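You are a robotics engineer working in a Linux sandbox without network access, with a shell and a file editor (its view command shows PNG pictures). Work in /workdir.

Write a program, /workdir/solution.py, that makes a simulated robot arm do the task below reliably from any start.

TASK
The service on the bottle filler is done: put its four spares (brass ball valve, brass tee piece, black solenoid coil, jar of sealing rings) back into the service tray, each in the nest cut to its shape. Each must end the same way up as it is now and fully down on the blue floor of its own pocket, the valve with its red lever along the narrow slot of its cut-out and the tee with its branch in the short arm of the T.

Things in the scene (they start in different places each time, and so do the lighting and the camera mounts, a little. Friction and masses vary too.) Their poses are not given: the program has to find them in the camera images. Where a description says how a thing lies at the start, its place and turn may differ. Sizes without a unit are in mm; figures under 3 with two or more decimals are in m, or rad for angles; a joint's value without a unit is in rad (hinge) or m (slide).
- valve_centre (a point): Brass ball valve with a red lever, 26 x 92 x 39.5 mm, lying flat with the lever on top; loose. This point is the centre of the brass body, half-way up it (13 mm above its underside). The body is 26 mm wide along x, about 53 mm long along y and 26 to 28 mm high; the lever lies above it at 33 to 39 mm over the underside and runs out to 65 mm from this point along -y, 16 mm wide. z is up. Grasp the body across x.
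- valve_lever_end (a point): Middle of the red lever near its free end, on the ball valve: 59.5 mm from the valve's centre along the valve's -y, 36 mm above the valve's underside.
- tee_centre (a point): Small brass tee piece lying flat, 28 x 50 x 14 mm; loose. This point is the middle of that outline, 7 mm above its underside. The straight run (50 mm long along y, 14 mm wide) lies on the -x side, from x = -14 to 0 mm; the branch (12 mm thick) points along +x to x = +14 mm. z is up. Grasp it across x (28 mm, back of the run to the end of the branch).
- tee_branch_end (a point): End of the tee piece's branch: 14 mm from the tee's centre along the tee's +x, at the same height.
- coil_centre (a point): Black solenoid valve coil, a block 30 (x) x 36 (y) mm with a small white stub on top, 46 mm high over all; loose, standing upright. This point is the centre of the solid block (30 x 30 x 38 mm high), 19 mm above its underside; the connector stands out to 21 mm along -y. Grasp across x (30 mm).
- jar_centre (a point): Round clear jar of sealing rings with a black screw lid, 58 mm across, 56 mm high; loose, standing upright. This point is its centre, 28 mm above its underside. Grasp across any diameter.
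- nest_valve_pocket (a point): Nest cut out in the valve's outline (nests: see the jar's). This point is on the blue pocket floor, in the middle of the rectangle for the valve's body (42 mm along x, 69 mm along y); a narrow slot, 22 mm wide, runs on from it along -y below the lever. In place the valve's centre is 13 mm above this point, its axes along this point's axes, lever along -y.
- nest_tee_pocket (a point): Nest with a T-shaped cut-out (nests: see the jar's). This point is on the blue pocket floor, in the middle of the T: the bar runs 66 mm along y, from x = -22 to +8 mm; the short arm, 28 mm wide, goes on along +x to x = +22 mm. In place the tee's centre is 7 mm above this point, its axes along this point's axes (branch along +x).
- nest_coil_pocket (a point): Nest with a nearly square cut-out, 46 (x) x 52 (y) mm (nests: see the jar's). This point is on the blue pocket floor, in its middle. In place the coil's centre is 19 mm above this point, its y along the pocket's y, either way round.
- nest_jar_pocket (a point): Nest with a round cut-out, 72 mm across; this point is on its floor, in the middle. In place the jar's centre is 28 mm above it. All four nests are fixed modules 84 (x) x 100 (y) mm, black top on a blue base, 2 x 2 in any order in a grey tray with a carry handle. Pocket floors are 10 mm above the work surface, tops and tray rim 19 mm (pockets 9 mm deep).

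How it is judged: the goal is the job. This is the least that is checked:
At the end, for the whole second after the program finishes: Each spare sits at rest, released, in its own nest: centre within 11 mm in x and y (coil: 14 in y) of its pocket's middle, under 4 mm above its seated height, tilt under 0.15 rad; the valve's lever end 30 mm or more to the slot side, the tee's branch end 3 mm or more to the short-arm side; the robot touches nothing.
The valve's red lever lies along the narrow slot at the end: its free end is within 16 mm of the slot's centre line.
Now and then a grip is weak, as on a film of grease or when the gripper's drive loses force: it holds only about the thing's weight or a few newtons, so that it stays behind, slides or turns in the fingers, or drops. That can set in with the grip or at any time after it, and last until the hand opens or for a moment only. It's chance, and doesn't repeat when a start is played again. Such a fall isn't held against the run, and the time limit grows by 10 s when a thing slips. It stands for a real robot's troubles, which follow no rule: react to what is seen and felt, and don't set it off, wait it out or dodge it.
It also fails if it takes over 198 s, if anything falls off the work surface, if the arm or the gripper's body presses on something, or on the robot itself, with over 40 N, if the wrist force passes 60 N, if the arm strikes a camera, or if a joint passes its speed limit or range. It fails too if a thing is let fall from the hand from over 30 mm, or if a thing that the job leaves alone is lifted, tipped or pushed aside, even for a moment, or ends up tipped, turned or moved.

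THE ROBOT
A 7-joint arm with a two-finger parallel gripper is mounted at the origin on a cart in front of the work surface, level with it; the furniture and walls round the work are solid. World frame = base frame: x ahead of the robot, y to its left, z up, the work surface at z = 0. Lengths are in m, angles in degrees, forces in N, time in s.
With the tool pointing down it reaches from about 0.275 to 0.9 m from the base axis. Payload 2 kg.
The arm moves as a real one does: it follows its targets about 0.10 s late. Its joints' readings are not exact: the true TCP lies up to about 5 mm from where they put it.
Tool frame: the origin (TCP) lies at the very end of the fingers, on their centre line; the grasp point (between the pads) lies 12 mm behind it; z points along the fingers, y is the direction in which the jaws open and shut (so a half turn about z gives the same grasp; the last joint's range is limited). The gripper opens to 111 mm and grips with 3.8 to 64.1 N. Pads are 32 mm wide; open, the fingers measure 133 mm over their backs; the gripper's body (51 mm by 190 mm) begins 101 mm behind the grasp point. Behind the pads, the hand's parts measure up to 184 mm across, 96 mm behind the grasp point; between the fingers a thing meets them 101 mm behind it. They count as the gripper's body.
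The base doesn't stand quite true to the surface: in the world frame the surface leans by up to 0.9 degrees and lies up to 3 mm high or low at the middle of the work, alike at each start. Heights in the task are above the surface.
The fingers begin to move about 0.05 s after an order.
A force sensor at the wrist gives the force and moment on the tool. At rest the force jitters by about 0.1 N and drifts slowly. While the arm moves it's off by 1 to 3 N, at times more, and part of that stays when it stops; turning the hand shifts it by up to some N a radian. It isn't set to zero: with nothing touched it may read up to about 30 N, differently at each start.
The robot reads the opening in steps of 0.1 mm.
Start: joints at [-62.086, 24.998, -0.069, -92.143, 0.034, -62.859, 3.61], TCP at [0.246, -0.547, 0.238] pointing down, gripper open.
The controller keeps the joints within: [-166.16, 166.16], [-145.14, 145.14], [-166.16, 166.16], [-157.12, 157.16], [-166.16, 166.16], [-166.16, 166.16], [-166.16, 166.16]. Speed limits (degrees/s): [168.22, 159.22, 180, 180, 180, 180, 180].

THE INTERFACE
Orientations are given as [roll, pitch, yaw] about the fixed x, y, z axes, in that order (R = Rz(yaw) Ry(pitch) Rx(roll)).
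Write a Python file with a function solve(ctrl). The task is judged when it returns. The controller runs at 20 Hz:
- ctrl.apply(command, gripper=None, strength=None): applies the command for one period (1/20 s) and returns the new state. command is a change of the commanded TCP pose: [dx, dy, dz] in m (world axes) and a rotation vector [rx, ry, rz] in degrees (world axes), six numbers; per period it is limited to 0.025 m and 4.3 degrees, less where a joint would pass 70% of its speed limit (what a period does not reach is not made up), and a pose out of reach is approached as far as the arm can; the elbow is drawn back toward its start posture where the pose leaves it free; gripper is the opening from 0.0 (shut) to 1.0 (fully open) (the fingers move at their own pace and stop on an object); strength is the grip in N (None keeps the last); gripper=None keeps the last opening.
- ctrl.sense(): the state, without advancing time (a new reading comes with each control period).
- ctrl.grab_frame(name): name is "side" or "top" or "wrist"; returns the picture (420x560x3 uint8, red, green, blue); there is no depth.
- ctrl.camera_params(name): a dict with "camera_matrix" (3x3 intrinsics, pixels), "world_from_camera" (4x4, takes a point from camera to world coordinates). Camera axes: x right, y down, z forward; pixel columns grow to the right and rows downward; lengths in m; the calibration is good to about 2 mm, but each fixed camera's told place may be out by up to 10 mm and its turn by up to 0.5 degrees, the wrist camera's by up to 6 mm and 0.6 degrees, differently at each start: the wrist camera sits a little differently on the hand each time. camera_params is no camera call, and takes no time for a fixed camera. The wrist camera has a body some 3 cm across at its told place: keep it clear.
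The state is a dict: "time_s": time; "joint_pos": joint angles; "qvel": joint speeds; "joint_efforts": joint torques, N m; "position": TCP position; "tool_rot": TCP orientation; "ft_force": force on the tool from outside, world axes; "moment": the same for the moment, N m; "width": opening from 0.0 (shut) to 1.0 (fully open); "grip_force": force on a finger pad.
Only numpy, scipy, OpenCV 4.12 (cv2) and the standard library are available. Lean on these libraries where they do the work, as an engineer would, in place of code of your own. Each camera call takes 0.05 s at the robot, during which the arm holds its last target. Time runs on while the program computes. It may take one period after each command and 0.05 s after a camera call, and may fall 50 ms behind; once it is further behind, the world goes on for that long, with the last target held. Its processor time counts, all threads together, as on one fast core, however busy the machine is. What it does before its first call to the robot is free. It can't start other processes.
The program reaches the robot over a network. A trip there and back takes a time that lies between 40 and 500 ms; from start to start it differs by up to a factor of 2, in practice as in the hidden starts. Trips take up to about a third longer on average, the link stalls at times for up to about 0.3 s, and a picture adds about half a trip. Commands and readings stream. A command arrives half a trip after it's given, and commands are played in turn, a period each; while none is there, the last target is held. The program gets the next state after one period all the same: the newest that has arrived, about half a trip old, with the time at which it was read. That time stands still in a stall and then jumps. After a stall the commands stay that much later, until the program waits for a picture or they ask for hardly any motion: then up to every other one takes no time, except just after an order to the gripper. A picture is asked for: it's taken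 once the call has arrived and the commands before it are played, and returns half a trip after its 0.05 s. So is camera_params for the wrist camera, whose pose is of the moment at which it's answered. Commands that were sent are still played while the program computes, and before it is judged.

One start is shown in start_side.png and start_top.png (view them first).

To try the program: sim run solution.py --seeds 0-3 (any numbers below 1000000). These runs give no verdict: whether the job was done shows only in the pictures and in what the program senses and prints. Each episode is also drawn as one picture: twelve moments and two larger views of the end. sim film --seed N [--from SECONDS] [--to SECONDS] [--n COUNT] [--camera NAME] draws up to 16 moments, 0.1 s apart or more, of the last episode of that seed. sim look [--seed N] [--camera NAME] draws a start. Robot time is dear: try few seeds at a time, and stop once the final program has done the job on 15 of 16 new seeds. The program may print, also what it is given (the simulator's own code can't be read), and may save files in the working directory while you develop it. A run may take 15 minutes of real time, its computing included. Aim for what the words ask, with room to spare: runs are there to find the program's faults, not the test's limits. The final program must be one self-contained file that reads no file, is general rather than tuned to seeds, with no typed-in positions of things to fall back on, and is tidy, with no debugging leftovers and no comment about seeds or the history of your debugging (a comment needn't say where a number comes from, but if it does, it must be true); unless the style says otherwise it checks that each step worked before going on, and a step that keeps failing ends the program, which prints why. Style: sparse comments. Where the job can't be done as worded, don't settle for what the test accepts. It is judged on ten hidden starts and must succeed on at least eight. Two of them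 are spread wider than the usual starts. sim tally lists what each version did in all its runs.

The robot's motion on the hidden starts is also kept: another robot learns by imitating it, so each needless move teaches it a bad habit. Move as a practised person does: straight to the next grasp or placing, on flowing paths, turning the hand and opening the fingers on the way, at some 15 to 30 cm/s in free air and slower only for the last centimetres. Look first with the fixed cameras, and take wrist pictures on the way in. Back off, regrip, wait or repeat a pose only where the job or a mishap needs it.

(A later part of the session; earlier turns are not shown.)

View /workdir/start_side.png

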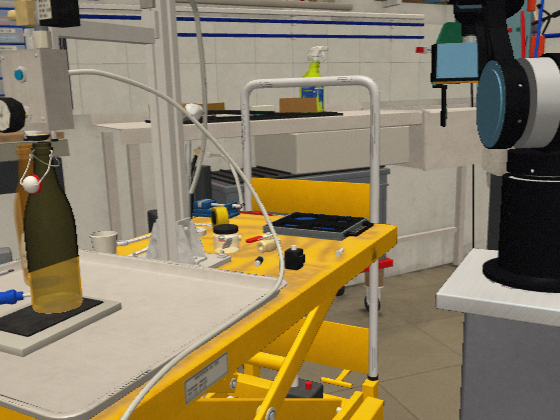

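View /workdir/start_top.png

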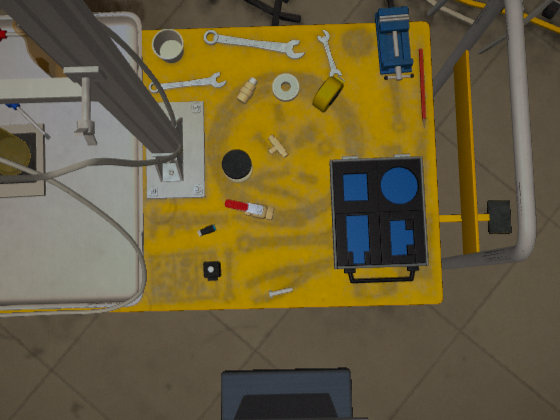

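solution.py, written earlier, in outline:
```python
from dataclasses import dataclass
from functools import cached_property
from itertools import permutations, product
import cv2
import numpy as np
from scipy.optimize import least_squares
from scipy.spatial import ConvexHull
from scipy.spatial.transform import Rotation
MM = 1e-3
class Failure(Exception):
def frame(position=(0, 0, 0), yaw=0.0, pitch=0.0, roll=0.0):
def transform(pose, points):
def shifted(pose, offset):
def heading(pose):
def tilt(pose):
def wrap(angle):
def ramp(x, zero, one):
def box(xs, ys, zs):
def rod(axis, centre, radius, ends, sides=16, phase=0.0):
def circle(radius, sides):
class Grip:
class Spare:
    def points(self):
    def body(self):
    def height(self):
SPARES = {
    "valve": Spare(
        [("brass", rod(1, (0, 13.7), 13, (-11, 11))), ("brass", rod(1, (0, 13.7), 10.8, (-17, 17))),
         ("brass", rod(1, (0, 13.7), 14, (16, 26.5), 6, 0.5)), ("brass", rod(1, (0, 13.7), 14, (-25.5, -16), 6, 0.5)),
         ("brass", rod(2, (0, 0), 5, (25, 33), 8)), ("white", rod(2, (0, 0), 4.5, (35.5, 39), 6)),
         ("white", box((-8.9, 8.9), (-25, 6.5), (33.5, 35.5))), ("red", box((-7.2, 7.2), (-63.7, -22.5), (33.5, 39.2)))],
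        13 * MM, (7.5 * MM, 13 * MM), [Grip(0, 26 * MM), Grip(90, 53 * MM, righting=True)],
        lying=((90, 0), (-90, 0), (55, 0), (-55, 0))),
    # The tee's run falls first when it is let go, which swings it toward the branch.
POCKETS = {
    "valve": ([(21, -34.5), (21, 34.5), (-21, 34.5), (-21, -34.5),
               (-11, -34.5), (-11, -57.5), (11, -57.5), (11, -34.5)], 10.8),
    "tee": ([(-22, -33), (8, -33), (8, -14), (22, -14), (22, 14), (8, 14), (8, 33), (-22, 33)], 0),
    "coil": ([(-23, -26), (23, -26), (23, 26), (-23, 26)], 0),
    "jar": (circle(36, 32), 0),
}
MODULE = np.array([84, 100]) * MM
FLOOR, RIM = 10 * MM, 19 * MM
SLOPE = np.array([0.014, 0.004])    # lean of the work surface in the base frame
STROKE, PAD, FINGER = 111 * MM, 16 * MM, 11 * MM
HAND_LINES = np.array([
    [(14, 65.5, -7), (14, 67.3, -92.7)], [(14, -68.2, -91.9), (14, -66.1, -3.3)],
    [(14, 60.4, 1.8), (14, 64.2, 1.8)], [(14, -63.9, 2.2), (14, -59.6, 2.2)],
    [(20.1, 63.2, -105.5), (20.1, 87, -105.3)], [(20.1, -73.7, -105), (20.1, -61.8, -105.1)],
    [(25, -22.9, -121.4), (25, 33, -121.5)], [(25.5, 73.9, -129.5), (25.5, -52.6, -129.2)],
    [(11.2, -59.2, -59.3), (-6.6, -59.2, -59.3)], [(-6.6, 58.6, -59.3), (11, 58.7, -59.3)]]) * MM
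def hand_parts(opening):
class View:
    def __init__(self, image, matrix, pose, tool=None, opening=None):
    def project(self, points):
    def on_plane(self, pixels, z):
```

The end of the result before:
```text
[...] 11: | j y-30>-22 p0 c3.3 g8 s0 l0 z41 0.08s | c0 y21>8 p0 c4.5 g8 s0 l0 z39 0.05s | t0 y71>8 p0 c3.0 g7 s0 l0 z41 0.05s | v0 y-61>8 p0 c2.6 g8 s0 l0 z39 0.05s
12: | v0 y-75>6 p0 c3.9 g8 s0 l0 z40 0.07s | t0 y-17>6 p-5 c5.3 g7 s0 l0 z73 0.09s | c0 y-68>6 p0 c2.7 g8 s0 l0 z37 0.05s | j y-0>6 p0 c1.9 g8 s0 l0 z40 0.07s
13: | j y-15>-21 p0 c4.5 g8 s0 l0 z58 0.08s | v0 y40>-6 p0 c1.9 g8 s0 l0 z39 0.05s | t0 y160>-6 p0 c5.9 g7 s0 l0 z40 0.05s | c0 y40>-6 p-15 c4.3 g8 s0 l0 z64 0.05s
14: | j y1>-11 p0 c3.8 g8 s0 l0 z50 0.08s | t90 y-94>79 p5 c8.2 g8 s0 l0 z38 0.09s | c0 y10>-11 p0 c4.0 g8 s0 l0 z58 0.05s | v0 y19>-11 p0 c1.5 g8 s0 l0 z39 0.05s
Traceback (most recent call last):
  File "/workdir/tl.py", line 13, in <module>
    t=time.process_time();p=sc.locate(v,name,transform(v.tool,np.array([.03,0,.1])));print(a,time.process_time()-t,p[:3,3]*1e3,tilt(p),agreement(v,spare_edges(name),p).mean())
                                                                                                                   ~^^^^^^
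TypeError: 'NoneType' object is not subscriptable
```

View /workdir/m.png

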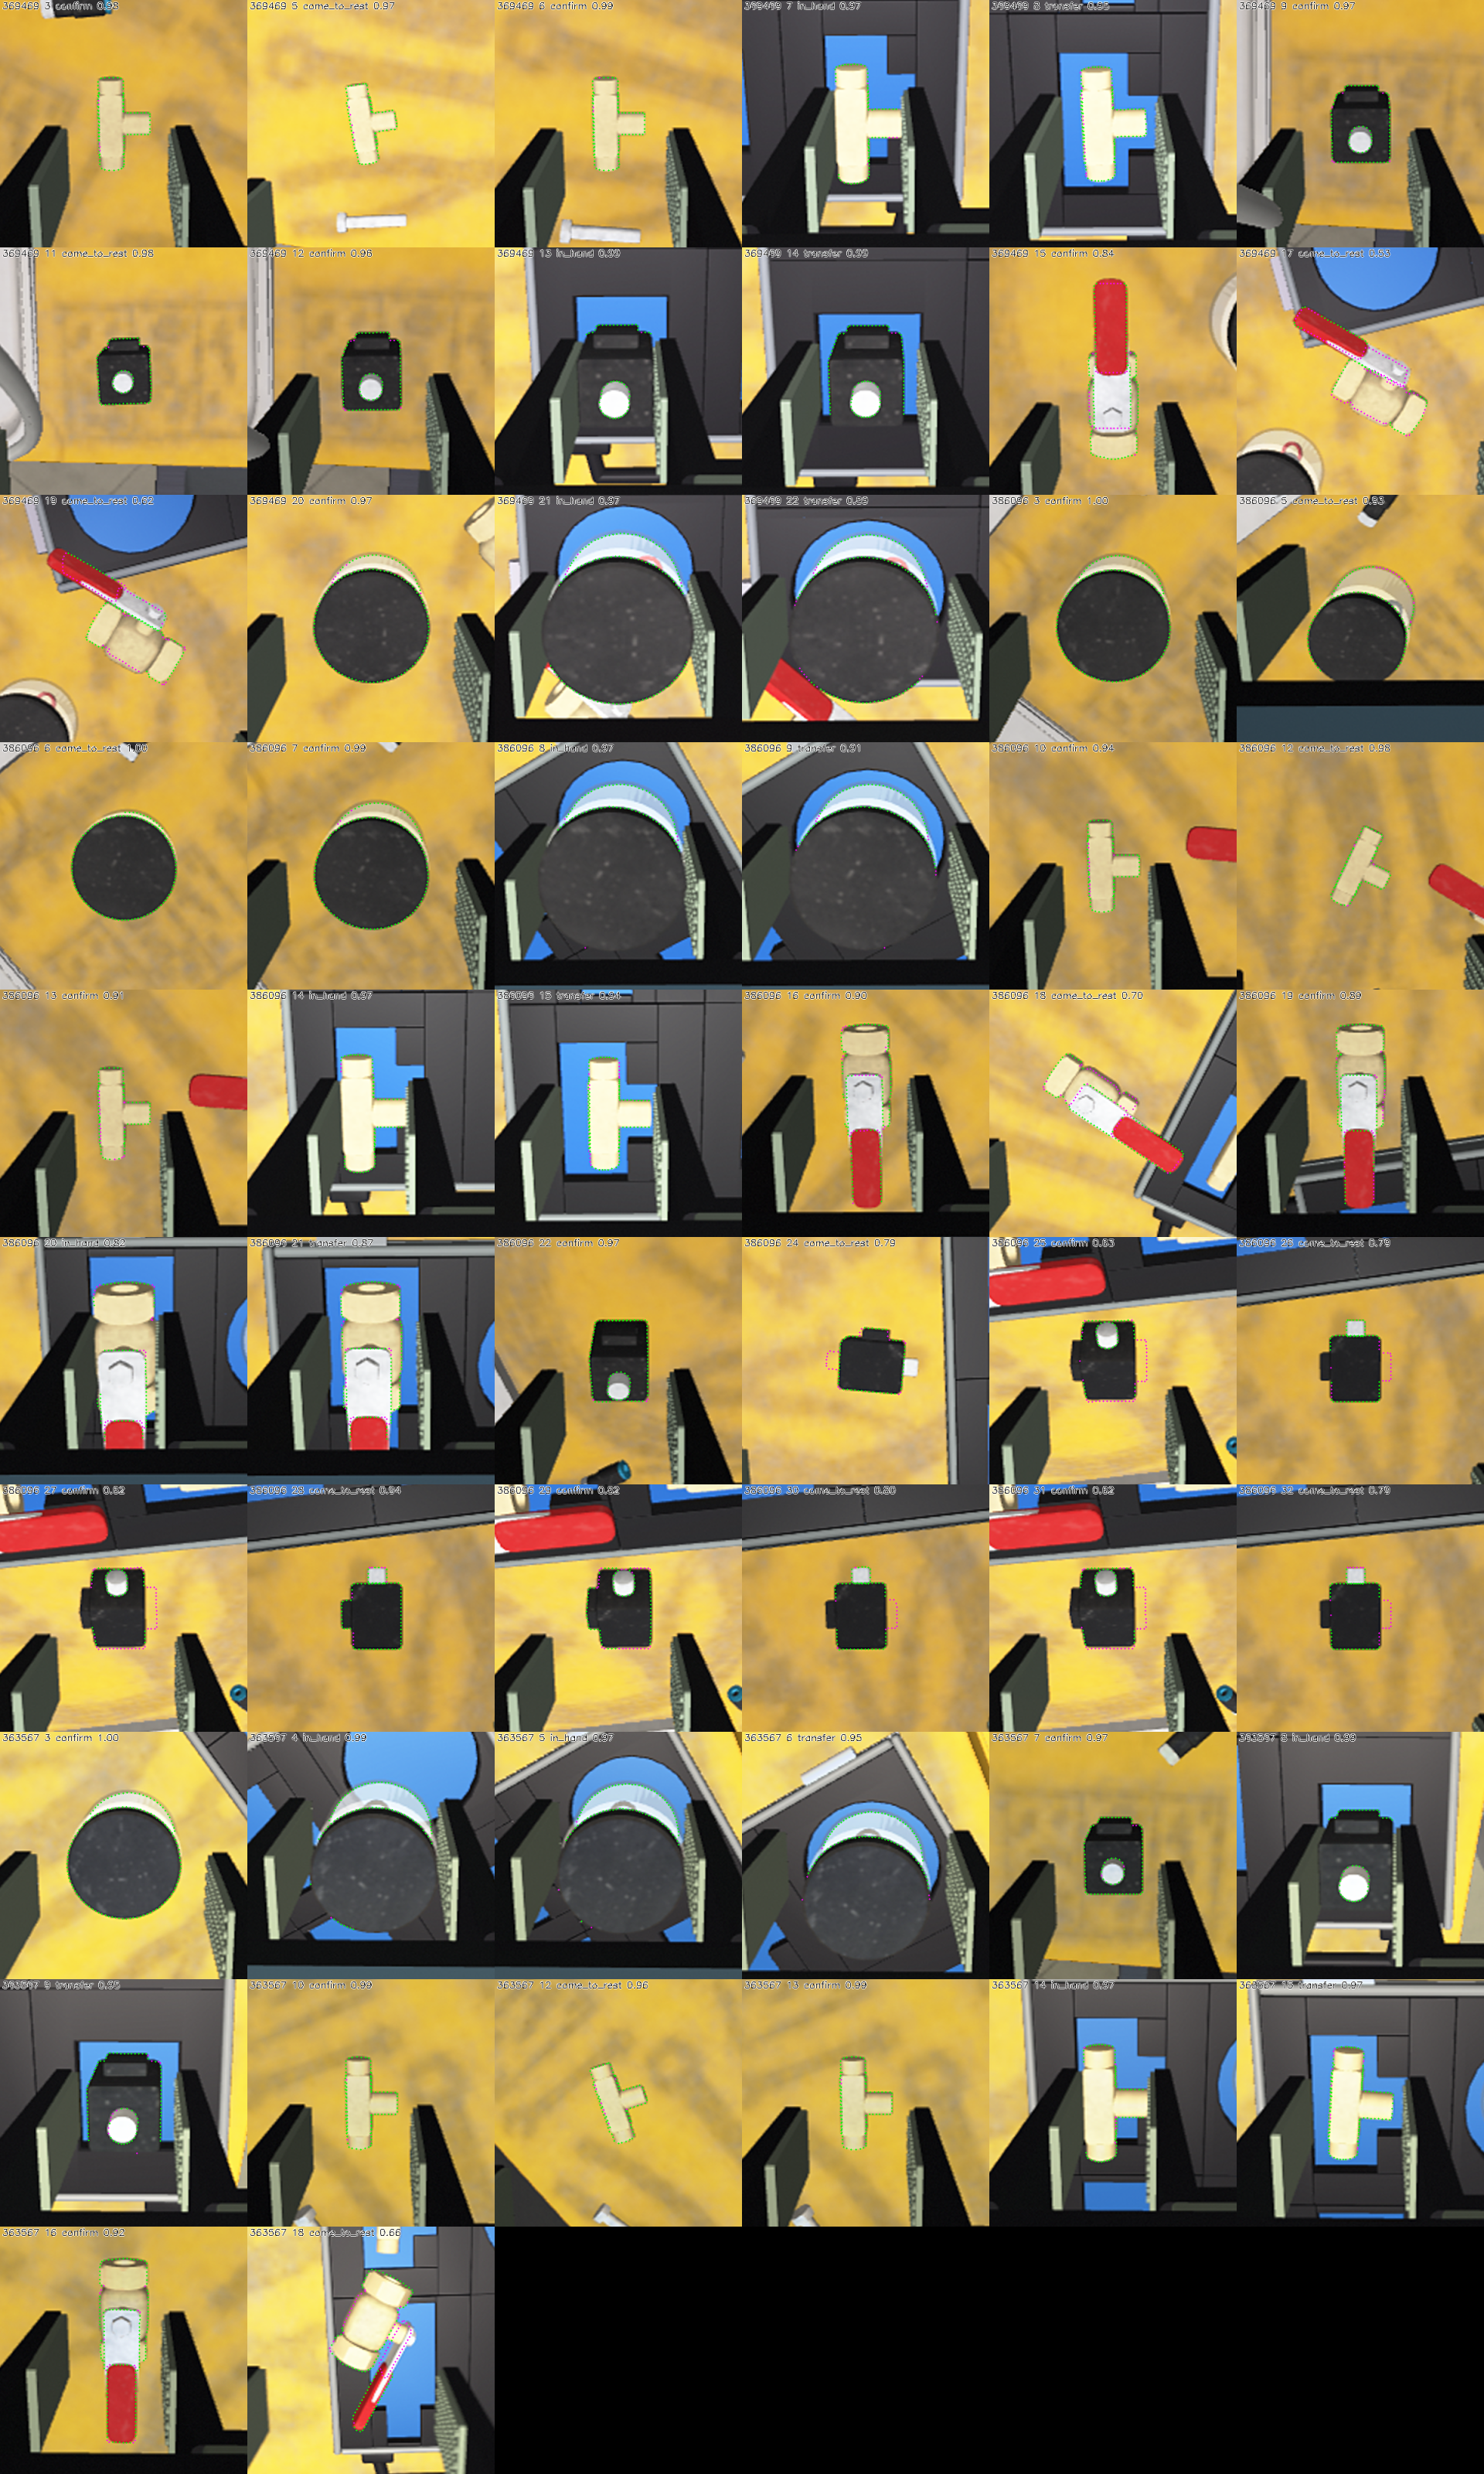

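```bash
cd /workdir; cat > dv.py <<'E'
from solution import *
import pickle,tv,solution
tv.find_steps=solution.find_steps
np.set_printoptions(precision=1,suppress=True,linewidth=200)
o=[]
for tag,k in(('369469',17),('369469',19),('363567',18),('386096',18)):
    L=pickle.load(open(f'd/run_{tag}.pkl','rb'));K=L['cam_wrist']['camera_matrix']
    f=max([f for f in L['fits'] if f[0]==k],key=lambda f:f[7]);v=View(L['frames'][k][1],K,f[3],f[4],.111)
    for dr in (0,-30):
        p=f[6]@frame((0,0,.013))@frame(pitch=dr*np.sign((f[6][2,0]<0)-.5))@frame((0,0,-.013))
        for _ in range(3):p,s=fit(v,spare_edges('valve'),p,(6,6,10,12,12,10))
        print(tag,k,s,tilt(p),transform(p,np.array([0,0,.013]))*1e3,p[2,1]);o.append(tv.over(v,spare_edges('valve'),p))
tv.sheet(o,4)
E
python3 dv.py
```

View /workdir/m.png

```text
369469 17 0.5513456038704592 66.8393175565736 [587.  -68.8  23. ] -0.06290277565524253
369469 17 0.5503958521339344 66.86980479714772 [587.  -68.8  23. ] -0.06300449131442054
369469 19 0.6138195388094825 121.84137737761212 [587.2 -69.5  30.4] -0.041491351364205474
369469 19 0.5495411922391947 123.64959417377219 [587.1 -70.3  36.5] 0.03735205541334955
363567 18 0.6634059942474647 96.40689350634773 [ 523.  -143.4   42.1] 0.10480677403762287
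363567 18 0.6164306152474966 69.87660543267806 [ 522.9 -143.    40.4] 0.08592170878762727
386096 18 0.7089597426695539 6.8629680000346465 [543.5 -34.9  26.6] -0.09802674720737922
386096 18 0.7101899556501952 6.829681831571219 [543.5 -34.9  26.6] -0.09722238315202812
```

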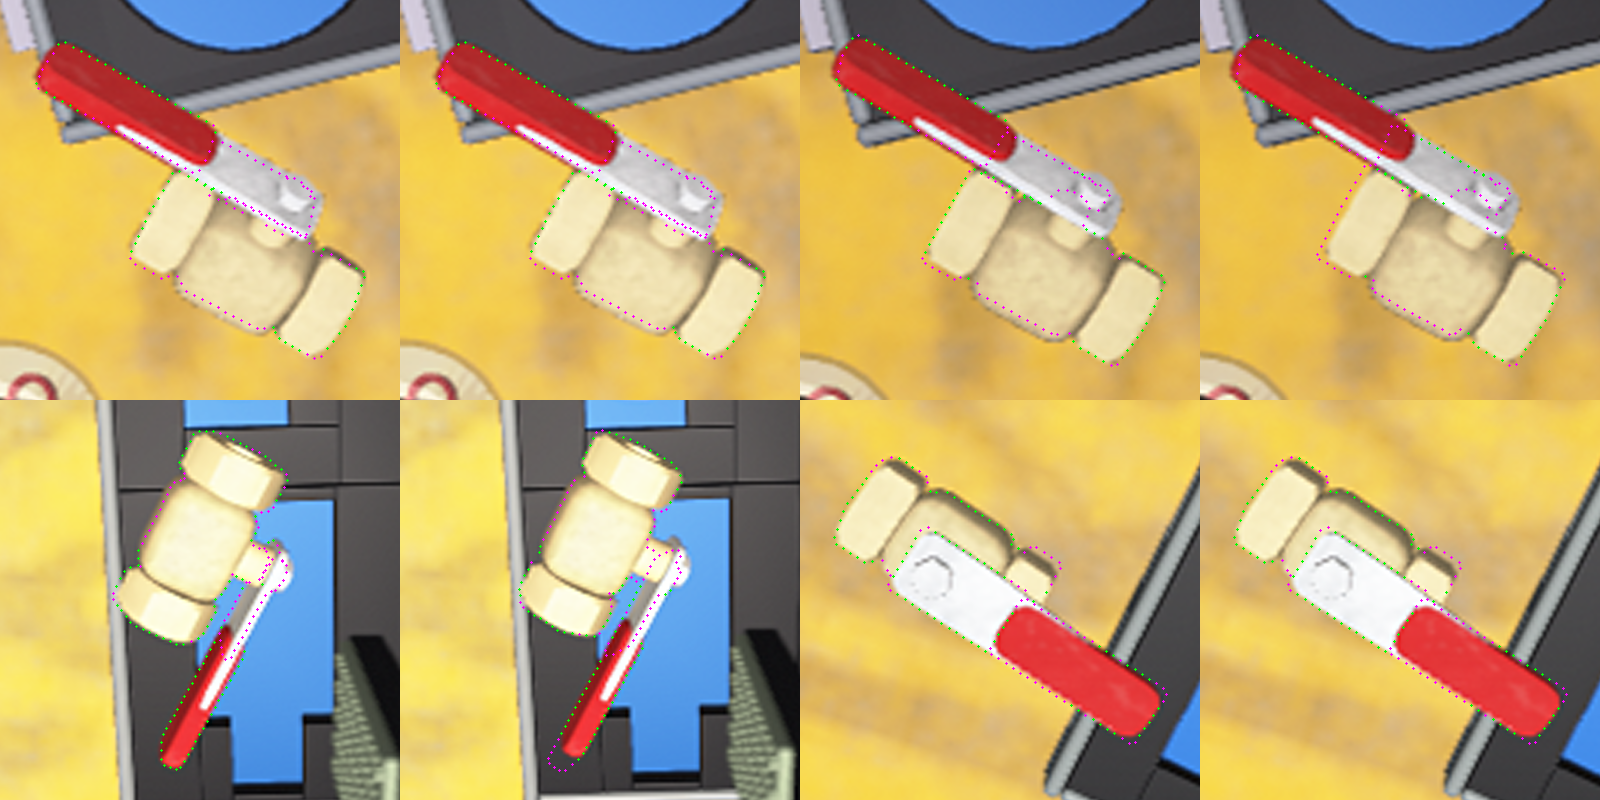

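```bash
cd /workdir; cat > dims3.py <<'E'
from solution import *
import pickle,glob
np.set_printoptions(precision=3,suppress=True,linewidth=200)
def b(p): return [("brass",np.vstack([rod(1,(0,p[0]),p[1],(-p[2],p[2])),rod(1,(0,p[0]),p[3],(-15.5,15.5))])),("brass",rod(1,(0,p[0]),p[4],(p[5],p[6]),6,.5)),("brass",rod(1,(0,p[0]),p[4],(-p[7],-p[5]),6,.5)),("brass",rod(2,(0,0),p[8],(25,p[9]),8)),("white",rod(2,(0,0),4.5,(p[10],39.5),6)),("white",box((-p[11],p[11]),(-25,p[12]),(p[9],p[10]))),("red",box((-p[13],p[13]),(-p[14],-p[15]),(p[16],p[17])))]
p=np.array([13.5,14,7,10.5,14,16,26.5,25.5,5,33,36,8.7,6.5,7.2,63.7,22.5,33.5,39.])
D=[]
for f in glob.glob('d/run_*.pkl'):
    L=pickle.load(open(f,'rb'));K=L['cam_wrist']['camera_matrix']
    for i,fn,n,vp,tool,p0,p1,s in L['fits']:
        if n=='valve' and fn in('confirm','transfer'): D.append((View(L['frames'][i][1],K,vp,tool,L['frames'][i][2]['width']*STROKE),p1,0))
D=D[::1][:14]
for tag,k,zc in(('369469',17,.0195),('363567',18,.036),('386096',18,.018)):
    L=pickle.load(open(f'd/run_{tag}.pkl','rb'));f=max([f for f in L['fits'] if f[0]==k],key=lambda f:f[7]);v=View(L['frames'][k][1],K,f[3],f[4],.111)
    D+=[(v,along_sight(v,f[6],zc-transform(f[6],np.array([0,0,.013]))[2]),4*(tag!='386096'))]*3
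def sc(p,pr=0):
    SPARES['valve'].parts=b(p);o=[]
    for v,q,t in D:
        q,s=fit(v,spare_edges('valve'),q,(5,5,0,t,t,8),reaches=(3,2));_,_,d,st=find_steps(v,spare_edges('valve'),q,3);o.append((np.mean(np.minimum(d*d,2)),s))
    if pr:print(np.array(o)[:,1])
    return np.mean(o,0)
best=sc(p,1)
for step in (1,.5,.25):
    for i in range(len(p)):
        for sg in (1,-1):
            while True:
                q=p.copy();q[i]+=sg*step;s=sc(q)
                if s[0]<best[0]-.003:p,best=q,s
                else:break
print(p,best);sc(p,1)
E
python3 dims3.py
```

```text
[0.877 0.795 0.887 0.81  0.822 0.772 0.906 0.701 0.893 0.786 0.893 0.752 0.905 0.755 0.517 0.517 0.517 0.718 0.718 0.718 0.752 0.752 0.752]
[11.5  13.5   6.5  11.5  14.   16.   27.   26.5   6.   33.25 36.    8.7   7.5   7.2  63.7  22.5  33.   38.5 ] [0.428 0.847]
[0.927 0.89  0.926 0.879 0.844 0.779 0.946 0.81  0.934 0.876 0.929 0.862 0.961 0.858 0.739 0.739 0.739 0.843 0.843 0.843 0.77  0.77  0.77 ]
```

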